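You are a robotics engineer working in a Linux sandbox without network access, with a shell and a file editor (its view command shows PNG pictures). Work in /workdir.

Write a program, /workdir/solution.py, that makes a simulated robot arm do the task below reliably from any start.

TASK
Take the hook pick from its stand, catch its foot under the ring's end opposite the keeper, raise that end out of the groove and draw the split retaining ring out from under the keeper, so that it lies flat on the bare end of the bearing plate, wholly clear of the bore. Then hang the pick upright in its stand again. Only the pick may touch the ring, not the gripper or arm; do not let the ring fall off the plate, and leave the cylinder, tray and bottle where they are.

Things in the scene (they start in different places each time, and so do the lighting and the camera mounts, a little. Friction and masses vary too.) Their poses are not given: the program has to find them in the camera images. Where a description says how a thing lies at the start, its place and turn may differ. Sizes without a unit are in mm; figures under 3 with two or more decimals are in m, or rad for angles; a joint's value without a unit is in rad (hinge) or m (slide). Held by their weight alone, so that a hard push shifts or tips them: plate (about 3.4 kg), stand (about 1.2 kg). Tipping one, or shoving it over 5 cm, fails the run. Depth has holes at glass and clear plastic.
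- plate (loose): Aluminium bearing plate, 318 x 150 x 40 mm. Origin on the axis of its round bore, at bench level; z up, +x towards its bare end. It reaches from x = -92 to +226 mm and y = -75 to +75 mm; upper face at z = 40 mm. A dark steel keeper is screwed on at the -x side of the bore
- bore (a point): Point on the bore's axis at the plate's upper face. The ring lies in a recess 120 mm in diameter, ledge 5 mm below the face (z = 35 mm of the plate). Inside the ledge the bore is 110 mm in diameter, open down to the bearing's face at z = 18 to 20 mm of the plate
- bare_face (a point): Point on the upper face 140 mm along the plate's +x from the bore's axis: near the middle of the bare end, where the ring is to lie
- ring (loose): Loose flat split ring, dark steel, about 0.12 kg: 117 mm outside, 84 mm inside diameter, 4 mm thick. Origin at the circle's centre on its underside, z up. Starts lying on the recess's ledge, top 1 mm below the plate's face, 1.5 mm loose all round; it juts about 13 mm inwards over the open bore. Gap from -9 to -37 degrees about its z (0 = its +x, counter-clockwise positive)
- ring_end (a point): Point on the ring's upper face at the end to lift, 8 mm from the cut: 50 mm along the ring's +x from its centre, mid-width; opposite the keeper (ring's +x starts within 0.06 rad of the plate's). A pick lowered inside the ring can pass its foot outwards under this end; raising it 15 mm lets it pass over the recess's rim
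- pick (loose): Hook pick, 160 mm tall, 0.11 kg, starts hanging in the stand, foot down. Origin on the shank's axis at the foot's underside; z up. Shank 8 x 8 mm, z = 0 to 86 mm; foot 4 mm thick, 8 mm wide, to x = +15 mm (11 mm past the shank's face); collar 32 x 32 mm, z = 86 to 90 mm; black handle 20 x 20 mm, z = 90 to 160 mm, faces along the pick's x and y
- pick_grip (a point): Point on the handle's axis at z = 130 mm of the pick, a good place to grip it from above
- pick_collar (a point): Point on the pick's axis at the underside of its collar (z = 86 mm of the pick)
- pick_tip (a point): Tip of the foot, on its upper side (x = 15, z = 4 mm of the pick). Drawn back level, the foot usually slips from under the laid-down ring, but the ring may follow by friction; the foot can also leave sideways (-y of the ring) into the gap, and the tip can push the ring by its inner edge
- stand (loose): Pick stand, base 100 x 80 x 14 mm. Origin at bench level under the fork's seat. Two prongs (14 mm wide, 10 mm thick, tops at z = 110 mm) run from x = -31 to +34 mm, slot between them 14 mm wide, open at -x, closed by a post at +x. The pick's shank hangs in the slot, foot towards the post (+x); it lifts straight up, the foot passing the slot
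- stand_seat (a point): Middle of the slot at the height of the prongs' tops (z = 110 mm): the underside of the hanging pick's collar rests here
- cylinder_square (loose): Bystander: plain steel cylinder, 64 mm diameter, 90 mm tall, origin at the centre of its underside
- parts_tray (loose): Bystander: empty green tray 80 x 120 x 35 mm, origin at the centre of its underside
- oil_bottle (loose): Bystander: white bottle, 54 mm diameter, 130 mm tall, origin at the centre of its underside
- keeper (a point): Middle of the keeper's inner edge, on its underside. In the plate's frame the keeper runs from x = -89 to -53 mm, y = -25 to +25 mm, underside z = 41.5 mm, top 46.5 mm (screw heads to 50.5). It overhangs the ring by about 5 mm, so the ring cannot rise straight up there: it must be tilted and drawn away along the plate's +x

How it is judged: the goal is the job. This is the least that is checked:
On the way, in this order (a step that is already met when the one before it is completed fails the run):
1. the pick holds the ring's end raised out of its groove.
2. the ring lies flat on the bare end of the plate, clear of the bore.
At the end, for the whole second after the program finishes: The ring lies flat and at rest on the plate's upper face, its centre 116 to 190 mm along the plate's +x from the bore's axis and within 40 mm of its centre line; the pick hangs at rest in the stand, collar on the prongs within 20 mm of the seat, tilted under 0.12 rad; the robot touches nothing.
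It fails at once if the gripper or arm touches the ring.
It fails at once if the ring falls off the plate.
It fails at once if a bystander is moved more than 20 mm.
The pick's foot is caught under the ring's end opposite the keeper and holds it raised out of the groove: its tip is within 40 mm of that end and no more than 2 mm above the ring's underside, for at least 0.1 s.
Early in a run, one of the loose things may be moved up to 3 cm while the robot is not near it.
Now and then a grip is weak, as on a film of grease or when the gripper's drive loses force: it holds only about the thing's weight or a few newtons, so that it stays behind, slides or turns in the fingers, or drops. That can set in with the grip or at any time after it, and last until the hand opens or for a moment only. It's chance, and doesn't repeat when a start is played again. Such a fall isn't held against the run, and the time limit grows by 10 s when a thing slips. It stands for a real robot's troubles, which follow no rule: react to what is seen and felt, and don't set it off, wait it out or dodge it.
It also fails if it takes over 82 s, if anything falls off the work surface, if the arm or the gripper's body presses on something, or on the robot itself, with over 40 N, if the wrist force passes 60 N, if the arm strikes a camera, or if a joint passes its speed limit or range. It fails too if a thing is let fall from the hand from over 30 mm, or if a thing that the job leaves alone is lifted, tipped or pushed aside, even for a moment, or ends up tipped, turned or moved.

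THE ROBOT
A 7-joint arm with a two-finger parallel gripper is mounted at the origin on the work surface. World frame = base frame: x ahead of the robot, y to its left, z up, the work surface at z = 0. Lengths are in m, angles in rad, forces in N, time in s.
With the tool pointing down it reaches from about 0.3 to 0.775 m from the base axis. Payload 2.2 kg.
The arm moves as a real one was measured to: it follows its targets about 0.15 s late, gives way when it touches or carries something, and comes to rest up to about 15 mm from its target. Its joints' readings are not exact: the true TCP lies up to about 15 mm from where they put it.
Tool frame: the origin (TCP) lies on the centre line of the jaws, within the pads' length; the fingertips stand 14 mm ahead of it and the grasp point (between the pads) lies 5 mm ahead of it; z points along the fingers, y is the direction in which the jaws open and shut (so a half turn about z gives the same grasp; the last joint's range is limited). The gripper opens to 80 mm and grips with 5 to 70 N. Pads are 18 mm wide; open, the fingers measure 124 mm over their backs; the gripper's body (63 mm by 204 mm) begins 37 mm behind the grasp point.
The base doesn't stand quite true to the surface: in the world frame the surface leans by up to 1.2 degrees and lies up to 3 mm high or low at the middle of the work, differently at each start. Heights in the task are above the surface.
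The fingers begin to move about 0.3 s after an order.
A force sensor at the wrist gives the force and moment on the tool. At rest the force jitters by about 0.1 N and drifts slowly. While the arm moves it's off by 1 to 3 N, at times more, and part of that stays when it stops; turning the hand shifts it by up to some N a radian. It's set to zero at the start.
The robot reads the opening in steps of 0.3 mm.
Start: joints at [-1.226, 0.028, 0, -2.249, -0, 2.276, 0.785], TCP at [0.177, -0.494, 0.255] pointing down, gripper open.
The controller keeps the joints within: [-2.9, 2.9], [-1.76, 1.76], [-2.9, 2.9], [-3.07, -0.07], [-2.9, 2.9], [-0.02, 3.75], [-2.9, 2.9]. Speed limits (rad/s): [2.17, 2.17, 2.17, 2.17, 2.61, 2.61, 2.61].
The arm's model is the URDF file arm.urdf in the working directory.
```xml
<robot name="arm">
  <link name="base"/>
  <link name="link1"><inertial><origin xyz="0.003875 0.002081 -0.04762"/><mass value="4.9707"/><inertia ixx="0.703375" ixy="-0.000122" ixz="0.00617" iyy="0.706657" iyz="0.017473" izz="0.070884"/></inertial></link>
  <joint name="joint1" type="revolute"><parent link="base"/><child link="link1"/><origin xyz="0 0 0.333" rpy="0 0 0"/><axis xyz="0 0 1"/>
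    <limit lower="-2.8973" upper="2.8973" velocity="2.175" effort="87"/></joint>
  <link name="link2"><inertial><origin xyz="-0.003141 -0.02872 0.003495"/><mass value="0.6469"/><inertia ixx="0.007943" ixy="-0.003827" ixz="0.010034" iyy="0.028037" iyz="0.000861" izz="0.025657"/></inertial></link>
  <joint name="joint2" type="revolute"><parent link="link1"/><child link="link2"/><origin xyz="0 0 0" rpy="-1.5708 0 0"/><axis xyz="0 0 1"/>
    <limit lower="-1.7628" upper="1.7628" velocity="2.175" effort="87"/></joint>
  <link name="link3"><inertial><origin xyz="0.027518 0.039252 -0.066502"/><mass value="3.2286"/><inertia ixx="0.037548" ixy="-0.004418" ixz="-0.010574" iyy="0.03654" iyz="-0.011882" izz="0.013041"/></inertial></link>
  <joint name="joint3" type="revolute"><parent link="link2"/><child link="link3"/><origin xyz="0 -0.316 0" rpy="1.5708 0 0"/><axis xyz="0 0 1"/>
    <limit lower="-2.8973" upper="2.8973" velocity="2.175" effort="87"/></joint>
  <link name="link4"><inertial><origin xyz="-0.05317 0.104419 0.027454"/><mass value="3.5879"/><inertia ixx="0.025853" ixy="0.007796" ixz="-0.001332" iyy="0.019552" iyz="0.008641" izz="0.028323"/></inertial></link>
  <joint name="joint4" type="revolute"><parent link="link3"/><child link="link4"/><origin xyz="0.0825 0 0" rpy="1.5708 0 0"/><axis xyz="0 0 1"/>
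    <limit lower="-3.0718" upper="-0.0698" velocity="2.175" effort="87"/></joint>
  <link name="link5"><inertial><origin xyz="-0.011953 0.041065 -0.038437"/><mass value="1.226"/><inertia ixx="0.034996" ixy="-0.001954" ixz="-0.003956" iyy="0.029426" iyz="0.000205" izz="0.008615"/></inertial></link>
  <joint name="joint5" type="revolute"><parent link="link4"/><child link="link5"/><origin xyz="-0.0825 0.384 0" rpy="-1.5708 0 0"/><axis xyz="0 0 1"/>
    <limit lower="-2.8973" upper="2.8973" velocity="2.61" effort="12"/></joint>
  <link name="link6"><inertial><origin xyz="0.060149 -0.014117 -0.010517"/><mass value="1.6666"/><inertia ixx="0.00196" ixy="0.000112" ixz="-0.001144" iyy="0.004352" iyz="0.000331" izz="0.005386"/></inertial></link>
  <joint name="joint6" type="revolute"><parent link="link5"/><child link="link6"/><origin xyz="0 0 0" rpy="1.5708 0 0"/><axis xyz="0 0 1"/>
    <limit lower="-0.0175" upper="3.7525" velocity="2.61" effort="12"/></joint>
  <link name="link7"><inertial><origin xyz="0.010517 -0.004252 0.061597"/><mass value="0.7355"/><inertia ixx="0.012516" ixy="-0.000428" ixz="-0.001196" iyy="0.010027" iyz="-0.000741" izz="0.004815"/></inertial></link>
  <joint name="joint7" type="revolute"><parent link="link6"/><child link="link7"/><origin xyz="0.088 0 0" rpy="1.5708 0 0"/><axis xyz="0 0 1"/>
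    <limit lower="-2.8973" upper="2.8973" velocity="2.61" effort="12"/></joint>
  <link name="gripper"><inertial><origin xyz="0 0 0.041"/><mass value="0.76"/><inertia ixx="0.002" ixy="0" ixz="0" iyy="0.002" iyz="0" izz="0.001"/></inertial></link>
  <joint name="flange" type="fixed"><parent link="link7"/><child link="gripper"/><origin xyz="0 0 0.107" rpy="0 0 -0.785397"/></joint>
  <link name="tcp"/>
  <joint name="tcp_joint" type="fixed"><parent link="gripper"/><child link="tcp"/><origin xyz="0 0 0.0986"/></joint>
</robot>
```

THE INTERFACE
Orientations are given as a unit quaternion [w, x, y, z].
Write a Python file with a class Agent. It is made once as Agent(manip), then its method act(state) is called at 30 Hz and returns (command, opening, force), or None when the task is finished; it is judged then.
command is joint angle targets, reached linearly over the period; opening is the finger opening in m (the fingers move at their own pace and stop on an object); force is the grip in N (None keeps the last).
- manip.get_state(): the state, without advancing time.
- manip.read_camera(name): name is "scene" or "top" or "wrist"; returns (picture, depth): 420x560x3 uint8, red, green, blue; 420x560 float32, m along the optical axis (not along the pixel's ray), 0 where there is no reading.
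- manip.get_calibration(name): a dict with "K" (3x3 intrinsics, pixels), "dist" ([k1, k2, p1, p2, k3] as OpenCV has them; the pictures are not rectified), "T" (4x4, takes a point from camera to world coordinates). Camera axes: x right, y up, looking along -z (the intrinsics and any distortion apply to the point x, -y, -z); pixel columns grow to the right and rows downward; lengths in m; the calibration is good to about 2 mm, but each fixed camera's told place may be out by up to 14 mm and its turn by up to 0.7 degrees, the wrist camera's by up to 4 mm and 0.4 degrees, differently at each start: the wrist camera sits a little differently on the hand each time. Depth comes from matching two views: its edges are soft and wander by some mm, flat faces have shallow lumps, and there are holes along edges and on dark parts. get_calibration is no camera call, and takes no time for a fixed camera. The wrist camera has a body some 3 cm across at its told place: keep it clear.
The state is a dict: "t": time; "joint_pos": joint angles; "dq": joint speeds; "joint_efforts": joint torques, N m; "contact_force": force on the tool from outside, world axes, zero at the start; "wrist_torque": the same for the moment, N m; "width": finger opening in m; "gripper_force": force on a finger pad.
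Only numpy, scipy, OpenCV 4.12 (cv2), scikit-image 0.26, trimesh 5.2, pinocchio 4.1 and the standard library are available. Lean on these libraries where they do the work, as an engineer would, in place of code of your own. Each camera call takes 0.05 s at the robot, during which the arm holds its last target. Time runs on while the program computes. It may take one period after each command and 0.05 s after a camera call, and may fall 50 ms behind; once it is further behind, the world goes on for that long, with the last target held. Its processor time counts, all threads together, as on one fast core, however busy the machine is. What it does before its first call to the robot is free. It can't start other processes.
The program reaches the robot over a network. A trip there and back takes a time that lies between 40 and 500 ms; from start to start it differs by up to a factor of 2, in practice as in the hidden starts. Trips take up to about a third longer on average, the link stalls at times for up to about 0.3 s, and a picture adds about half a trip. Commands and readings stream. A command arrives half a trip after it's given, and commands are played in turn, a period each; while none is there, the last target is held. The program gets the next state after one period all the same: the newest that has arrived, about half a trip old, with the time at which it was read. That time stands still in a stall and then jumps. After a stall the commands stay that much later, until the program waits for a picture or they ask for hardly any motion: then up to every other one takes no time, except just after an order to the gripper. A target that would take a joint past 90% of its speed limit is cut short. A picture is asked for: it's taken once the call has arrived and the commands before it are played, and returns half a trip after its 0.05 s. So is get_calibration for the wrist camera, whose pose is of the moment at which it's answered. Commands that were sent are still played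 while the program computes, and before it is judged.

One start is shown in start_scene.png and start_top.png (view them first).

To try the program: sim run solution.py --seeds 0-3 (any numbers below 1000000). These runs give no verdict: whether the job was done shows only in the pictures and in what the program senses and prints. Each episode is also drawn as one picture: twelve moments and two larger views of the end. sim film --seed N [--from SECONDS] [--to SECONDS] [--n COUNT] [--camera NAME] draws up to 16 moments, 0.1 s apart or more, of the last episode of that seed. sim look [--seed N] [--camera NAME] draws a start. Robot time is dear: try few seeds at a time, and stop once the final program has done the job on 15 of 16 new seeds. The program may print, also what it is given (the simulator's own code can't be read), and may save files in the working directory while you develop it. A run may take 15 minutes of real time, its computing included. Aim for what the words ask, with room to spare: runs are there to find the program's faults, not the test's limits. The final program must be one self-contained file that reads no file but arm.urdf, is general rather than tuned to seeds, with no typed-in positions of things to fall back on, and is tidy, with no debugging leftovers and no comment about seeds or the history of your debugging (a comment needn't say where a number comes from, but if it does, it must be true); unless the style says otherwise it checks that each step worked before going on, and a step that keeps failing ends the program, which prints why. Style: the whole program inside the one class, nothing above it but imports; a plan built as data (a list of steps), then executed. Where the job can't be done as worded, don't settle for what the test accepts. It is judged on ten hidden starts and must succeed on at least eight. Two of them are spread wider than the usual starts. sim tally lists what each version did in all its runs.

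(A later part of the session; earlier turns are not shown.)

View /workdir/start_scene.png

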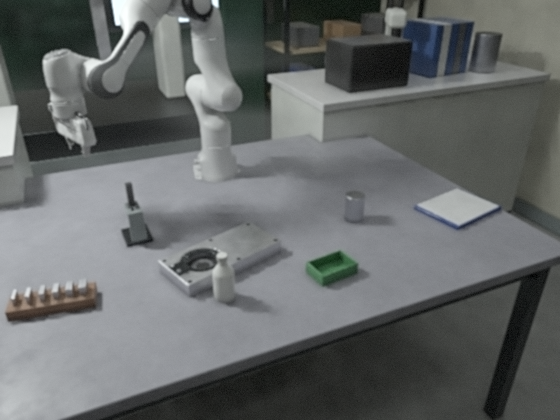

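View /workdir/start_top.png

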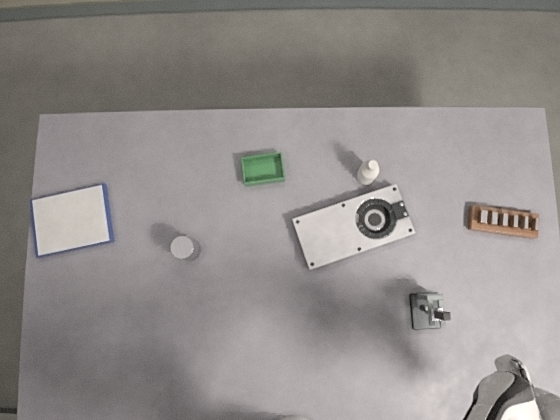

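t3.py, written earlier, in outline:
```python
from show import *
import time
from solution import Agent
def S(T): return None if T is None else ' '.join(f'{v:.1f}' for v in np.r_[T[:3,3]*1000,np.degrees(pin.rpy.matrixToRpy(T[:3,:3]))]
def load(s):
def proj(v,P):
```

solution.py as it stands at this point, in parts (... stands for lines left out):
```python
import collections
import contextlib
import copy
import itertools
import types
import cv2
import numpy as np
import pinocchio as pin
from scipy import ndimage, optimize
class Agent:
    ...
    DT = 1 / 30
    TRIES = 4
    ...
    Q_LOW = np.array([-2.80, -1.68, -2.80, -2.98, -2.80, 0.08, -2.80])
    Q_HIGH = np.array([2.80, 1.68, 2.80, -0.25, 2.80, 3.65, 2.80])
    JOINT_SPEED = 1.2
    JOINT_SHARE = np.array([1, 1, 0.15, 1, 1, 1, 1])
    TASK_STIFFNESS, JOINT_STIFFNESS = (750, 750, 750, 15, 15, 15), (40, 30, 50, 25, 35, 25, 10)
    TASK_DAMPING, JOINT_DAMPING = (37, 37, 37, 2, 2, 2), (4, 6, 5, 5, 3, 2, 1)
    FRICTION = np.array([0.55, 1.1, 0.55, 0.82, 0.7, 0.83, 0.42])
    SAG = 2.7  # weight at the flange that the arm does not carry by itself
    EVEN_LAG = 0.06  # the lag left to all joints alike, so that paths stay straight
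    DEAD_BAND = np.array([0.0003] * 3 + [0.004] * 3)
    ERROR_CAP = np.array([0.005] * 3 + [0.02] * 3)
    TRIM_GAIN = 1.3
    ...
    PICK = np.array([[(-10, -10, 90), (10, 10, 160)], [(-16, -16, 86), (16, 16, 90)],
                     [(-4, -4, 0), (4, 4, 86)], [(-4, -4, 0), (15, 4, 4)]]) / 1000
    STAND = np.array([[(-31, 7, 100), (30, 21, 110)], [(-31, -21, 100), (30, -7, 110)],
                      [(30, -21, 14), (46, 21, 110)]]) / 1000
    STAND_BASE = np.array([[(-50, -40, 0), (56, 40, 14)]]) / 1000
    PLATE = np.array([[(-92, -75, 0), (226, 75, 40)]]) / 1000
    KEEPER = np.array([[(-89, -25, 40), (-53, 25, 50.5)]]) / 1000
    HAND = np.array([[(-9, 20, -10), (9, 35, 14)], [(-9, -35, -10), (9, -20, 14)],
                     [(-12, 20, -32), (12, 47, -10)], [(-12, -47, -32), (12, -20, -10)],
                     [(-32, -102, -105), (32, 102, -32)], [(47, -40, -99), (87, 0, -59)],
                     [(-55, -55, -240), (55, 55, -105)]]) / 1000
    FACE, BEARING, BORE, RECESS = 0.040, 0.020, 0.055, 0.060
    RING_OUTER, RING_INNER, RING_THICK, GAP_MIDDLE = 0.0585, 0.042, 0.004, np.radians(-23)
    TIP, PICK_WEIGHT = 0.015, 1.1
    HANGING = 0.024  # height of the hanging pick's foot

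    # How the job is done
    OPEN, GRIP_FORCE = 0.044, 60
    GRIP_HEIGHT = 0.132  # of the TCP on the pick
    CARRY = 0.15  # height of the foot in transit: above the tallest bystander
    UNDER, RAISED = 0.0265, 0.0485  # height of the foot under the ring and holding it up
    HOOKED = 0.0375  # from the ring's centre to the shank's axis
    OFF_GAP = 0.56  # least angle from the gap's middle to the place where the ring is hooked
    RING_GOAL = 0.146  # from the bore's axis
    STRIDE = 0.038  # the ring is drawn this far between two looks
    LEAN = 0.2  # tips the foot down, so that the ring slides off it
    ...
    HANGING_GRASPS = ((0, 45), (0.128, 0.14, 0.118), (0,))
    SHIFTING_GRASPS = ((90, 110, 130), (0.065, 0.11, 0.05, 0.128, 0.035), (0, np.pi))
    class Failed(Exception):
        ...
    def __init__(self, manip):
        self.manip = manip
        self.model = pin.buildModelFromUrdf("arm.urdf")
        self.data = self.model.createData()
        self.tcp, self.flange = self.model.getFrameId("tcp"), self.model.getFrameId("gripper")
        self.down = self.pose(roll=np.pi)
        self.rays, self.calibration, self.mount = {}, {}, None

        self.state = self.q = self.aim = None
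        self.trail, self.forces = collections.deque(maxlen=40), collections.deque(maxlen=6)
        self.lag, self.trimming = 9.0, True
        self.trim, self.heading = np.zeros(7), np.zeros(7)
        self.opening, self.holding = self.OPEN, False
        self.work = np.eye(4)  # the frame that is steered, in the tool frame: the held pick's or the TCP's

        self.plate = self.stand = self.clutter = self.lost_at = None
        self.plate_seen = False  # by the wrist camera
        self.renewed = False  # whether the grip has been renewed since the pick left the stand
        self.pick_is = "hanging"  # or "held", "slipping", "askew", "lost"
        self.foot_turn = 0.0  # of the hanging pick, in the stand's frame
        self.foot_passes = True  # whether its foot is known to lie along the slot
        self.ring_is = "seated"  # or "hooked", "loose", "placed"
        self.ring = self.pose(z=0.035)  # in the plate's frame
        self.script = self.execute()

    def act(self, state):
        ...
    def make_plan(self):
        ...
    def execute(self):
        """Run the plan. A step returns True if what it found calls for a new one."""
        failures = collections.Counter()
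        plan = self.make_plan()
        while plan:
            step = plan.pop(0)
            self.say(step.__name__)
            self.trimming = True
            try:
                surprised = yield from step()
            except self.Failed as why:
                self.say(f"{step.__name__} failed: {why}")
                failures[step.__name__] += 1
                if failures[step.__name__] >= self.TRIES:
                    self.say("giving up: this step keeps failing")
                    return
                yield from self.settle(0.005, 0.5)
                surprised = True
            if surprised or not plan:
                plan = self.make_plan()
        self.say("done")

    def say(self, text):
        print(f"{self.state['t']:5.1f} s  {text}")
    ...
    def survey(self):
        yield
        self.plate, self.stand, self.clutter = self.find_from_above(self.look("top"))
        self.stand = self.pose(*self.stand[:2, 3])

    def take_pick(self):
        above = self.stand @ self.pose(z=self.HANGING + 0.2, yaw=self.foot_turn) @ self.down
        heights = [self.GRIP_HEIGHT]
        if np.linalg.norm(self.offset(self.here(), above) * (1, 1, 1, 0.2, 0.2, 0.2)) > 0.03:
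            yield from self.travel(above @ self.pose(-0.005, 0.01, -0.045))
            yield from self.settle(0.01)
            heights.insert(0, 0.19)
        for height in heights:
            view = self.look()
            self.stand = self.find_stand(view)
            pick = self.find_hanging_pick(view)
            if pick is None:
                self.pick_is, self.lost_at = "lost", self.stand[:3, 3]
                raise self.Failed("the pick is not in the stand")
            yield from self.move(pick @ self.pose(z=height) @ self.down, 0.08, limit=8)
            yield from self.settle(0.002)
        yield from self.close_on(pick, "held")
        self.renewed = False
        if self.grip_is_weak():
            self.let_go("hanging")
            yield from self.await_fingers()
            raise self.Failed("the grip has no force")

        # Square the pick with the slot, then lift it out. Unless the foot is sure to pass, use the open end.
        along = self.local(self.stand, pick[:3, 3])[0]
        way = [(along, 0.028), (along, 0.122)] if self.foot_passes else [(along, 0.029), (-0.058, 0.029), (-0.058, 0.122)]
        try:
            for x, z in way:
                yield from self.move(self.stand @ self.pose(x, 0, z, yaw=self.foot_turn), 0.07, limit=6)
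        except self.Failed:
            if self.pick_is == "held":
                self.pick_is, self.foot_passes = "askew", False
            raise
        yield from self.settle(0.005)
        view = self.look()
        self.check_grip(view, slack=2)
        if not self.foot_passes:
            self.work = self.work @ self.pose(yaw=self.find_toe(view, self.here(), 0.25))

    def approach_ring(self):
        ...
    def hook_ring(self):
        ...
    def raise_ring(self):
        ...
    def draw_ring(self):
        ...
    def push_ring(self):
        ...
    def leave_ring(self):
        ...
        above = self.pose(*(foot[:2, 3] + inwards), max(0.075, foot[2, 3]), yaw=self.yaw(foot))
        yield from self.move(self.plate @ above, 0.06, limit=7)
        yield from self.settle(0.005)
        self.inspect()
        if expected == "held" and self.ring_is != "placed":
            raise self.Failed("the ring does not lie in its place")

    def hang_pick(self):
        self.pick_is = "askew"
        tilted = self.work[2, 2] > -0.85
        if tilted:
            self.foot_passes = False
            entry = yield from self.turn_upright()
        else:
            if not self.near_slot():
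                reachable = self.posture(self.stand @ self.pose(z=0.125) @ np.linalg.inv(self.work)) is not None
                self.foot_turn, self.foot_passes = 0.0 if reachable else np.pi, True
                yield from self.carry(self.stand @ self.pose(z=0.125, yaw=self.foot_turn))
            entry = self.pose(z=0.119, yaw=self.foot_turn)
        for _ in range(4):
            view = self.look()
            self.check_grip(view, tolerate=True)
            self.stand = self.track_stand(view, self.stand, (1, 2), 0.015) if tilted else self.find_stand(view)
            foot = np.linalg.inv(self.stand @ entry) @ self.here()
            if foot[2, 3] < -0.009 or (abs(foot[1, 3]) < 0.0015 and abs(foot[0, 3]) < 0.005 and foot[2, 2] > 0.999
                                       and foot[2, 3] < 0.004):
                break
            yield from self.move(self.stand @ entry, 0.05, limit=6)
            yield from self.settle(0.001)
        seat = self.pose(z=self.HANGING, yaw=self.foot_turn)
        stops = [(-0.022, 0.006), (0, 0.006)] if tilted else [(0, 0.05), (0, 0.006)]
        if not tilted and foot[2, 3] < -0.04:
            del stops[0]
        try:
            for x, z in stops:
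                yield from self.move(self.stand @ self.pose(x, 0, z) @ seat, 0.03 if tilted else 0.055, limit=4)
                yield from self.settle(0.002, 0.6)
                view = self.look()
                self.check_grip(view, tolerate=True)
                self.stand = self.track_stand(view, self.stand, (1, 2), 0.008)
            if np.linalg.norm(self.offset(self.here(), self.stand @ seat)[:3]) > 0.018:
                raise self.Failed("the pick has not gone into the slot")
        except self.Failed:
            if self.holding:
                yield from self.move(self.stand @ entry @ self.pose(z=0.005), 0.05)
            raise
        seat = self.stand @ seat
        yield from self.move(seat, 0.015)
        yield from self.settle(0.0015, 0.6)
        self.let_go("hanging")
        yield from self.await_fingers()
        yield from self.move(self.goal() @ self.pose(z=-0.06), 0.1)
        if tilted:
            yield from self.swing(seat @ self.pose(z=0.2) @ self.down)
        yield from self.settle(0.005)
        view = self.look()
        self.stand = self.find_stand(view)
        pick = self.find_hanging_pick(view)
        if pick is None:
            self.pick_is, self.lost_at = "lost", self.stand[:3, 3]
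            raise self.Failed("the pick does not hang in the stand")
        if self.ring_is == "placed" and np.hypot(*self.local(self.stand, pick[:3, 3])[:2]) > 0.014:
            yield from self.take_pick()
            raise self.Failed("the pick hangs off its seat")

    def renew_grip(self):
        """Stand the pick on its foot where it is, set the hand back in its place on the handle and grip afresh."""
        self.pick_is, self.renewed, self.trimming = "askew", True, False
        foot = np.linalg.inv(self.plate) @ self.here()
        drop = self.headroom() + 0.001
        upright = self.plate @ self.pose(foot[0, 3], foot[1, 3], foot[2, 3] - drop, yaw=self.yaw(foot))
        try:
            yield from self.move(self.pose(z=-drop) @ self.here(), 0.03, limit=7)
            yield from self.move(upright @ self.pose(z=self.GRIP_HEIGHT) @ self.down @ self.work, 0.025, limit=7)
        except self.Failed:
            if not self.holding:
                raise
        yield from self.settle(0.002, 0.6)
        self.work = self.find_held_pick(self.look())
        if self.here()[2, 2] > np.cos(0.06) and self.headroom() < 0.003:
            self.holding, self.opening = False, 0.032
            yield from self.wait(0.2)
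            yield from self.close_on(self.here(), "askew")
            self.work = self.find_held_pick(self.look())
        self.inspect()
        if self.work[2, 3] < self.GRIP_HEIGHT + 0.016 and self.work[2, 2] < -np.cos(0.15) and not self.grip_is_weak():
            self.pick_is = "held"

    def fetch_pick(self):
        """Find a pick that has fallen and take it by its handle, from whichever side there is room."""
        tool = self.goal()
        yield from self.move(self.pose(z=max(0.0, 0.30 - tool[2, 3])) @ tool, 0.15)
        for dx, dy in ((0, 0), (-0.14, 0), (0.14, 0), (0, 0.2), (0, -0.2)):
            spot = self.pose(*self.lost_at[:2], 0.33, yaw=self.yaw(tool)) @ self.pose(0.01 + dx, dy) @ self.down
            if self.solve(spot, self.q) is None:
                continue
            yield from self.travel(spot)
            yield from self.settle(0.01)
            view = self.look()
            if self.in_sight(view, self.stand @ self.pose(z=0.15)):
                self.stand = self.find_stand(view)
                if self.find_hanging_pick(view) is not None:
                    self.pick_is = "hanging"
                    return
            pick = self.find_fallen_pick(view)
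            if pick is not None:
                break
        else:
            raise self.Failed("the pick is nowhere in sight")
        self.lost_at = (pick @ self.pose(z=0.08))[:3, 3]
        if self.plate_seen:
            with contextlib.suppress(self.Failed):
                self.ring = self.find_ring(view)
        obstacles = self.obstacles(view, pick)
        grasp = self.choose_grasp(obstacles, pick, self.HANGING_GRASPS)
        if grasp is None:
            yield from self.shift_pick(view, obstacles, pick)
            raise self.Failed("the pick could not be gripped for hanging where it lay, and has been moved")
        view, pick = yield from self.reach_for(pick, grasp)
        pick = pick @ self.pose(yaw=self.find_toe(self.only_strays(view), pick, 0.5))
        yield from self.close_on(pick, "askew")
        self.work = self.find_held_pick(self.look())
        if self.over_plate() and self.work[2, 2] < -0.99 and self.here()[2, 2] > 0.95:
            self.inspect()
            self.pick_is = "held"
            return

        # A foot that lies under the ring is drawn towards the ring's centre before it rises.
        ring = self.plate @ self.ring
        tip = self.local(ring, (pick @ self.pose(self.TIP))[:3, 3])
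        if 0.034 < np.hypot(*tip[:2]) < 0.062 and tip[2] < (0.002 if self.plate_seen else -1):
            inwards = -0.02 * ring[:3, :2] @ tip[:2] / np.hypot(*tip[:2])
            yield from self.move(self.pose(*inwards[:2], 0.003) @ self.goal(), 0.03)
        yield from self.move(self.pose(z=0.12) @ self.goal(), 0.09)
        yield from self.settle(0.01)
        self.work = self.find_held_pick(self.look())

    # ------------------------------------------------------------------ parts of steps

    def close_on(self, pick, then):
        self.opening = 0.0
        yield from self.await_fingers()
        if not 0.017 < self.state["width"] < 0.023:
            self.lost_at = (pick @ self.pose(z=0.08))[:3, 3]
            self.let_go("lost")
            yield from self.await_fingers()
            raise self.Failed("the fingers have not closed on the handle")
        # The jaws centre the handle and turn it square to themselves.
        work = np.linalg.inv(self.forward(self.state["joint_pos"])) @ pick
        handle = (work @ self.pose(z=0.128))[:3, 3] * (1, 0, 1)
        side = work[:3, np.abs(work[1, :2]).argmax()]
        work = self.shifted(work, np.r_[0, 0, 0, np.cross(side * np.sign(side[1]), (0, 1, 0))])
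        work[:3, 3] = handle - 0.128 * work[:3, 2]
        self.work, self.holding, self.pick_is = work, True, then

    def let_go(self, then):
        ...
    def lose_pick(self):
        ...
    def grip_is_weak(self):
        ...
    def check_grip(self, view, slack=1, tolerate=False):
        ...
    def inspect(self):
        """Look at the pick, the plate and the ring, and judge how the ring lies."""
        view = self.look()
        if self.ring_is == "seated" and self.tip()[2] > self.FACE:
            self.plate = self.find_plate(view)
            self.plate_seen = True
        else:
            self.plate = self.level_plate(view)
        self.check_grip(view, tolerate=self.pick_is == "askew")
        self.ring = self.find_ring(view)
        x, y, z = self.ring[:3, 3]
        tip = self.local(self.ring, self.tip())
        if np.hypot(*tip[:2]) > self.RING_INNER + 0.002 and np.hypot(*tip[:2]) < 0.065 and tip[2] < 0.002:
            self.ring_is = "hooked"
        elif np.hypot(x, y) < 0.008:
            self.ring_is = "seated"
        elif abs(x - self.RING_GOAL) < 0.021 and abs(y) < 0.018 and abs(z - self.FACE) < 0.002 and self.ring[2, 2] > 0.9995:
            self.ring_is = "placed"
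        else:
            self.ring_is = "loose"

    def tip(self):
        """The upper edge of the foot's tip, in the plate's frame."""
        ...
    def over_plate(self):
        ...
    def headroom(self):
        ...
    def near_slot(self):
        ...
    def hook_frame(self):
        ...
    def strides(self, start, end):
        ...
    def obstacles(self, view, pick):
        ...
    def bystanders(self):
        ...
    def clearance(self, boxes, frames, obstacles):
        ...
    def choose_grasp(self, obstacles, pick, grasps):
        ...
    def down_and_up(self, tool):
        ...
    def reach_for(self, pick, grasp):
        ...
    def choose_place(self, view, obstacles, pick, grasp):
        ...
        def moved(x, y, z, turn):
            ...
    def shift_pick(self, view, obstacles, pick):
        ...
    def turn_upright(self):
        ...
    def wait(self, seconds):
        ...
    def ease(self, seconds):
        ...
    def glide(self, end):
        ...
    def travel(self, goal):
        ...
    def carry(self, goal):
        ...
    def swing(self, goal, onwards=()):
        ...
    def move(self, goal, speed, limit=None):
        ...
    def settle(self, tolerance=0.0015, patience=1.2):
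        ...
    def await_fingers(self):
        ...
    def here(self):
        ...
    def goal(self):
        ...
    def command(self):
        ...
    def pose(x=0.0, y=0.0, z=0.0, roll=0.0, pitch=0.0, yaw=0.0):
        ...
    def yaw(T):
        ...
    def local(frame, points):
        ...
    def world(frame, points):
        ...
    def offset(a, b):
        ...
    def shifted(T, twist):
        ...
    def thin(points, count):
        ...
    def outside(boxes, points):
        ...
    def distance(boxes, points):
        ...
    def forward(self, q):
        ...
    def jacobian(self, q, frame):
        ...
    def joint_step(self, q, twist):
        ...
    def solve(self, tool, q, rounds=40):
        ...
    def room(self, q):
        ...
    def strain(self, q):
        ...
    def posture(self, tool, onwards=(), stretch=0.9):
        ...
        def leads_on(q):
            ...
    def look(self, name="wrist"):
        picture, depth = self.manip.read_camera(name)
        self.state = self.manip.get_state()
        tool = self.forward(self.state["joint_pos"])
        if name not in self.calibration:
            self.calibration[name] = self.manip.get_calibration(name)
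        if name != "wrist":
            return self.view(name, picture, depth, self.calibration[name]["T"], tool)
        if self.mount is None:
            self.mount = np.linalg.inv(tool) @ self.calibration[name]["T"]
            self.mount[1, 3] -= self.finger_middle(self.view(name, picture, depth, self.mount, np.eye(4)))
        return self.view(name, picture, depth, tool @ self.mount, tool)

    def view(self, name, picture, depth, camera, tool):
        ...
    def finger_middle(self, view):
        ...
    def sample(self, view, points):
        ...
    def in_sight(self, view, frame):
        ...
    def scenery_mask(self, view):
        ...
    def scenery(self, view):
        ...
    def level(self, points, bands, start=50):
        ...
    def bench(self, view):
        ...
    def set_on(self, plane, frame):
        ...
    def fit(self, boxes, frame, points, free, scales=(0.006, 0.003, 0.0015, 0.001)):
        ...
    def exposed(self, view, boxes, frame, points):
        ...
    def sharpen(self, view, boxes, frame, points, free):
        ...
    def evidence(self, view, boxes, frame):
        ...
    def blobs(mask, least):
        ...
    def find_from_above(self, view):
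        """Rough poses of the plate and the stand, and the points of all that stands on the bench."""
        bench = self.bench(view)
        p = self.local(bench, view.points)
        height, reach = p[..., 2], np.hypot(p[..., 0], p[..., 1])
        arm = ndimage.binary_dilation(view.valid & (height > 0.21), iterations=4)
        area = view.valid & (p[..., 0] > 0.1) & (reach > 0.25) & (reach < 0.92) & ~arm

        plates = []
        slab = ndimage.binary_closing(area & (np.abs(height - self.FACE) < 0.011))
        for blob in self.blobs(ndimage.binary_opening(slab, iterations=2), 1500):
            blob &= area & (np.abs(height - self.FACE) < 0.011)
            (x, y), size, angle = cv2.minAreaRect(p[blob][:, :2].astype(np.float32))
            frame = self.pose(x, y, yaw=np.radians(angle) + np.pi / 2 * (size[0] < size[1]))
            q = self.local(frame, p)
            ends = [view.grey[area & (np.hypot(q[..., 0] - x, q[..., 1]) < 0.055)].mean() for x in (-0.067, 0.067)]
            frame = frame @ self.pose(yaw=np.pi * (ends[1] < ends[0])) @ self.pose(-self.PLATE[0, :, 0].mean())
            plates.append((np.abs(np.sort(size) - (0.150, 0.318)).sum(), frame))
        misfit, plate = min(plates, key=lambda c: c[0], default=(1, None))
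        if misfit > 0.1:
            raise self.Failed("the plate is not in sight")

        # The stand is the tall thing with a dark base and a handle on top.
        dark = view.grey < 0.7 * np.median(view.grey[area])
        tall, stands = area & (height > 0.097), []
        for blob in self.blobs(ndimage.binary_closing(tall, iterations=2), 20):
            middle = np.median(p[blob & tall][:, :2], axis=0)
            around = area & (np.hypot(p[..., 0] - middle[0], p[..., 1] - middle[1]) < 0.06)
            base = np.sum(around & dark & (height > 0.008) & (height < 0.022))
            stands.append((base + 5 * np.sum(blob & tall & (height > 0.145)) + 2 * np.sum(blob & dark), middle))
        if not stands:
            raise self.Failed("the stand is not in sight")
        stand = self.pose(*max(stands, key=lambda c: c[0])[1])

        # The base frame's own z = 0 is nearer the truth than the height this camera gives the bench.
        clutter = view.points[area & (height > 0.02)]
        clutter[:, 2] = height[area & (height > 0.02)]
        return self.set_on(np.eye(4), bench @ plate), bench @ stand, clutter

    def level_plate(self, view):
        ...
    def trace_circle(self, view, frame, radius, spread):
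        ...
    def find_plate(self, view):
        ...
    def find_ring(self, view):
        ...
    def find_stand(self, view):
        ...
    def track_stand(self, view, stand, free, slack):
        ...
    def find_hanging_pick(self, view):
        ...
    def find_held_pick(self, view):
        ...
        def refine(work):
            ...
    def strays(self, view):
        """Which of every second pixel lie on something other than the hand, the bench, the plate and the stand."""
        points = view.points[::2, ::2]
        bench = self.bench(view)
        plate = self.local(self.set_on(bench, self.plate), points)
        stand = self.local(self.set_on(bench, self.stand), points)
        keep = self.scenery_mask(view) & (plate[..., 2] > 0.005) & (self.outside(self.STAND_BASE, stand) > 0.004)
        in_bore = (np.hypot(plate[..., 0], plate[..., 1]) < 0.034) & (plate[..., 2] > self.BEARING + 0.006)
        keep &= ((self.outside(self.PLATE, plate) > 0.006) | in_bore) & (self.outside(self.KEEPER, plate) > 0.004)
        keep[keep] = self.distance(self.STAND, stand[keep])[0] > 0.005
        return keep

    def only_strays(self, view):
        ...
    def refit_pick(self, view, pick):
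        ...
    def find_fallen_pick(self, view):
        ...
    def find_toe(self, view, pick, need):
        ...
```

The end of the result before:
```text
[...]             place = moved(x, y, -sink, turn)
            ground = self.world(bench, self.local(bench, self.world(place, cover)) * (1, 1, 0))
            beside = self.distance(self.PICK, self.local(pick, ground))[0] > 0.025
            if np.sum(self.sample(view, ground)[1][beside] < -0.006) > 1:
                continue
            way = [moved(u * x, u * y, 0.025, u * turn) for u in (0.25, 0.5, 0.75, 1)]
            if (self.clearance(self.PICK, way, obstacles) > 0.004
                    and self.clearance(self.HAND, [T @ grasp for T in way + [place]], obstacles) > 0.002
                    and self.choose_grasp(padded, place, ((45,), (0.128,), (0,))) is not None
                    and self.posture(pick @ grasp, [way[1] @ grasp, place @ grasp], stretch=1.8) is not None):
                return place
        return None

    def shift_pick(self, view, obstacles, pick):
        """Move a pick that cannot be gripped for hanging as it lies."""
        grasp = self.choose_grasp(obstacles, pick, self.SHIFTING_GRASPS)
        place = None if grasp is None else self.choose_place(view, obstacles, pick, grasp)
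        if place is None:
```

```bash
cd /workdir; python3 - <<'E'
s=open('solution.py').read()
def rep(a,b):
    global s
    assert s.count(a)==1,(s.count(a),a)
    s=s.replace(a,b)
def between(a,b,new):
    global s
    i=s.index(a);j=s.index(b,i) if b else len(s);s=s[:i]+new+s[j:]
between("        failures = collections.Counter()","    def say",'''        failures = collections.Counter()
        plan, interrupted = self.make_plan(), False
        while plan:
            step = plan.pop(0)
            self.say(step.__name__)
            self.trimming = True
            try:
                if interrupted:
                    yield from self.settle(0.005, 0.5)
                surprised, interrupted = (yield from step()), False
            except self.Failed as why:
                self.say(f"{step.__name__} failed: {why}")
                failures[step.__name__] += 1
                if failures[step.__name__] >= self.TRIES:
                    self.say("giving up: this step keeps failing")
                    return
                surprised = interrupted = True
            if surprised or not plan:
                plan = self.make_plan()
        self.say("done")

''')
rep('''            self.mount = np.linalg.inv(tool) @ self.calibration[name]["T"]
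''','''            self.mount = np.linalg.inv(self.forward(self.manip.get_state()["joint_pos"])) @ self.calibration[name]["T"]
''')
rep("0.040, 0.020, 0.055, 0.060","0.040, 0.019, 0.055, 0.060")
rep("drop = self.headroom() + 0.001","drop = self.headroom() + 0.002")
rep("self.BEARING + 0.006","self.BEARING + 0.007")
rep('''        self.plate, self.stand, self.clutter = self.find_from_above(self.look("top"))
        self.stand = self.pose(*self.stand[:2, 3])
''','''        self.plate, self.stand, self.clutter = self.find_from_above(self.look("top"))
''')
rep('''        stand = self.pose(*max(stands, key=lambda c: c[0])[1])
''','''        stand = self.pose(*max(stands, key=lambda c: c[0])[1])  # its turn is left to the wrist camera
''')
rep("bench @ plate), bench @ stand, clutter","bench @ plate), self.set_on(np.eye(4), bench @ stand), clutter")
rep('''        self.pick_is = "hanging"  # or "held", "slipping", "askew", "lost"
''','''        # The pick is "hanging", "held" soundly, "slipping" (to be gripped afresh where it is),
        # "askew" (in the fingers, but only fit to be hung up) or "lost".
        self.pick_is = "hanging"
''')
between("    def hang_pick","    def renew_grip",'''    def hang_pick(self):
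        """Hang the pick up: from above, or through the slot's open end if it is held at a slant."""
        self.pick_is = "askew"
        slanted = self.work[2, 2] > -0.85
        if slanted:
            self.foot_passes = False
            entry = yield from self.turn_upright()
        else:
            if not self.near_slot():
                reachable = self.posture(self.stand @ self.pose(z=0.125) @ np.linalg.inv(self.work)) is not None
                self.foot_turn, self.foot_passes = 0.0 if reachable else np.pi, True
                yield from self.carry(self.stand @ self.pose(z=0.125, yaw=self.foot_turn))
            entry = self.pose(z=0.119, yaw=self.foot_turn)
        yield from self.line_up(entry, slanted)
        yield from self.seat_pick(entry, slanted)

        self.let_go("hanging")
        yield from self.await_fingers()
        yield from self.move(self.goal() @ self.pose(z=-0.06), 0.1)
        if slanted:
            yield from self.swing(self.stand @ self.pose(z=self.HANGING + 0.2, yaw=self.foot_turn) @ self.down)
        yield from self.settle(0.005)
        pick = self.expect_hanging_pick()
        if self.ring_is == "placed" and np.hypot(*self.local(self.stand, pick[:3, 3])[:2]) > 0.014:
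            yield from self.take_pick()
            raise self.Failed("the pick hung off its seat")

''')
rep('''    def close_on(''','''    def expect_hanging_pick(self):
        """Look at the stand; gives the pose of the pick in it."""
        view = self.look()
        self.stand = self.find_stand(view)
        pick = self.find_hanging_pick(view)
        if pick is None:
            self.pick_is, self.lost_at = "lost", self.stand[:3, 3]
            raise self.Failed("the pick does not hang in the stand")
        return pick

    def line_up(self, entry, slanted):
        """Look and correct until the pick is at the slot's entry, unless it is in the slot already."""
        for _ in range(4):
            view = self.look()
            self.check_grip(view, tolerate=True)
            self.stand = self.track_stand(view, self.stand, (1, 2), 0.015) if slanted else self.find_stand(view)
            error = np.linalg.inv(self.stand @ entry) @ self.here()
            x, y, z = error[:3, 3]
            if z < -0.009 or (abs(x) < 0.005 and abs(y) < 0.0015 and z < 0.004 and error[2, 2] > 0.999):
                return
            yield from self.move(self.stand @ entry, 0.05, limit=6)
            yield from self.settle(0.001)

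    def seat_pick(self, entry, slanted):
        """Take the pick along the slot until its collar is on the prongs; backs out if that goes wrong."""
        seat = self.pose(z=self.HANGING, yaw=self.foot_turn)
        stops = [(0, 0.006)]
        if slanted:
            stops.insert(0, (-0.022, 0.006))
        elif self.local(self.stand, self.here()[:3, 3])[2] > 0.08:
            stops.insert(0, (0, 0.05))
        try:
            for x, z in stops:
                yield from self.move(self.stand @ self.pose(x, 0, z) @ seat, 0.03 if slanted else 0.055, limit=4)
                yield from self.settle(0.002, 0.6)
                view = self.look()
                self.check_grip(view, tolerate=True)
                self.stand = self.track_stand(view, self.stand, (1, 2), 0.008)
            if np.linalg.norm(self.offset(self.here(), self.stand @ seat)[:3]) > 0.018:
                raise self.Failed("the pick has not gone into the slot")
        except self.Failed:
            if self.holding:
                yield from self.move(self.stand @ entry @ self.pose(z=0.005), 0.05)
            raise
        yield from self.move(self.stand @ seat, 0.015)
        yield from self.settle(0.0015, 0.6)

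    def close_on(''')
between("            view = self.look()\n            self.stand = self.find_stand(view)\n            pick = self.find_hanging_pick(view)\n            if pick is None:\n                self.pick_is, self.lost_at = \"lost\", self.stand[:3, 3]\n                raise self.Failed(\"the pick is not in","            yield from self.move(pick @ self.pose(z=height)","            pick = self.expect_hanging_pick()\n")
between("        x, y, z = self.ring[:3, 3]\n        tip =","    def tip",'''        x, y, z = self.ring[:3, 3]
        tip = self.local(self.ring, self.tip())
        flat = abs(z - self.FACE) < 0.002 and self.ring[2, 2] > np.cos(0.03)
        if self.RING_INNER + 0.002 < np.hypot(*tip[:2]) < 0.065 and tip[2] < 0.002:
            self.ring_is = "hooked"
        elif np.hypot(x, y) < 0.008:
            self.ring_is = "seated"
        elif flat and abs(x - self.RING_GOAL) < 0.021 and abs(y) < 0.018:
            self.ring_is = "placed"
        else:
            self.ring_is = "loose"

''')
rep("if 0.034 < np.hypot(*tip[:2]) < 0.062 and tip[2] < (0.002 if self.plate_seen else -1):","if self.plate_seen and 0.034 < np.hypot(*tip[:2]) < 0.062 and tip[2] < 0.002:")
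rep('''        way = [(along, 0.028), (along, 0.122)] if self.foot_passes else [(along, 0.029), (-0.058, 0.029), (-0.058, 0.122)]
''','''        way = [(along, 0.028)] + ([(along, 0.122)] if self.foot_passes else [(-0.058, 0.029), (-0.058, 0.122)])
''')
rep('''            yield from self.shift_pick(view, obstacles, pick)
            raise self.Failed("the pick could not be gripped for hanging where it lay, and has been moved")''','''            yield from self.shift_pick(view, obstacles, pick)
            raise self.Failed("the pick had to be moved before it can be gripped for hanging")''')
open('solution.py','w').write(s)
E
awk 'length>120{print FILENAME":"FNR": "length}' solution.py; sed -n '/def draw_ring/,/def hang_pick/p' solution.py
python3 - <<'E'
from t3 import *
a.q=np.array([-1.226,.028,0,-2.249,0,2.276,.785])
for z in(.16,.18,.25,.27,.283,.33):
    ok=[r for r in np.arange(.25,.85,.005) if a.posture(a.pose(r,0,z)@a.down) is not None];print(z,min(ok),max(ok))
R=[]
for fn in glob.glob('data/r_*_s05.pkl'):
    s=pickle.load(open(fn,'rb'))
    if s.get('step'):R.append([*s['plate'][:2,3],np.degrees(a.yaw(s['plate'])),np.hypot(*(s['plate']@a.pose(.2))[:2,3]),np.hypot(*s['stand'][:2,3]),np.degrees(a.yaw(s['stand']))])
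print(np.min(R,0),np.max(R,0))
E
```

```text
solution.py:574: 123
solution.py:606: 123
solution.py:1258: 122
solution.py:1347: 127
solution.py:1351: 122
    def draw_ring(self):
        foot = np.linalg.inv(self.plate) @ self.goal()
        yaw = self.yaw(foot)
        if abs(foot[2, 3] - self.RAISED) > 0.003:
            yield from self.move(self.plate @ self.pose(*foot[:2, 3], self.RAISED, yaw=yaw), 0.025, limit=6)
        end = np.array([self.RING_GOAL + self.HOOKED, 0])
        stops = self.strides(foot[:2, 3], end)
        for k, stop in enumerate(stops, 1):
            lean = self.LEAN * (k == len(stops))
            yield from self.move(self.plate @ self.pose(*stop, self.RAISED, pitch=lean, yaw=yaw), 0.04, limit=6)
            yield from self.settle(0.003)
            self.inspect()
            if self.ring_is != "hooked":
                raise self.Failed("the ring has come off the foot")

    def push_ring(self):
        """Slide a ring that lies on the face to its place, with the tip against its inner edge."""
        hook = self.hook_frame()
        lean = self.LEAN / 2
        height = self.FACE + 0.0013 + self.TIP * np.sin(lean)
        start = hook @ self.pose(self.RING_INNER - self.TIP - 0.007)
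        way = np.array([self.RING_GOAL, 0]) - hook[:2, 3]
        end = (self.RING_GOAL, 0) + self.RING_INNER * way / np.linalg.norm(way) - self.TIP * hook[:2, 0]
        for stop in [start[:2, 3], *self.strides(start[:2, 3], end)]:
            goal = self.plate @ self.pose(*stop, height, pitch=lean, yaw=self.yaw(hook))
            yield from self.move(goal, 0.03, limit=7)
            yield from self.settle(0.001, 0.8)
            self.inspect()
            if self.ring_is == "hooked":
                return True
            if np.hypot(*self.local(self.ring, self.tip())[:2]) > self.RING_INNER + 0.006:
                raise self.Failed("the tip has ridden over the ring")

    def leave_ring(self):
        """Lay the ring down, draw the foot back from under it and rise out of it."""
        if not self.over_plate():
            return False
        expected = self.pick_is
        self.inspect()
        for back, lean in ((0.024, self.LEAN), (0.028, 1.7 * self.LEAN)):
            if self.ring_is != "hooked":
                break
            foot = np.linalg.inv(self.plate) @ self.here()
            level = self.pose(*foot[:2, 3], yaw=self.yaw(foot))
            if np.hypot(*(level @ self.pose(self.TIP))[:2, 3]) < self.BORE:
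                lean, height = 0, self.UNDER
            else:
                height = self.FACE + 0.0015 + self.TIP * np.sin(lean)
            for x in (0, -back):
                yield from self.move(self.plate @ level @ self.pose(x, 0, height, pitch=lean), 0.03, limit=7)
            yield from self.settle(0.003)
            self.inspect()
        if self.ring_is == "hooked":
            raise self.Failed("the ring stays on the foot")
        foot = np.linalg.inv(self.plate) @ self.goal()
        inwards = self.ring[:2, 3] - foot[:2, 3]
        inwards *= min(1, 0.008 / np.linalg.norm(inwards))
        above = self.pose(*(foot[:2, 3] + inwards), max(0.075, foot[2, 3]), yaw=self.yaw(foot))
        yield from self.move(self.plate @ above, 0.06, limit=7)
        yield from self.settle(0.005)
        self.inspect()
        if expected == "held" and self.ring_is != "placed":
            raise self.Failed("the ring does not lie in its place")

    def hang_pick(self):
0.16 0.32000000000000006 0.8050000000000005
0.18 0.31500000000000006 0.8050000000000005
0.25 0.28500000000000003 0.7950000000000005
0.27 0.27 0.7900000000000005
0.283 0.26 0.7900000000000005
0.33 0.25 0.7800000000000005
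[  0.4372  -0.226   73.1365   0.4465   0.4618 -22.0729] [  0.6871   0.0474 107.0207   0.7268   0.7088  19.6376]
```

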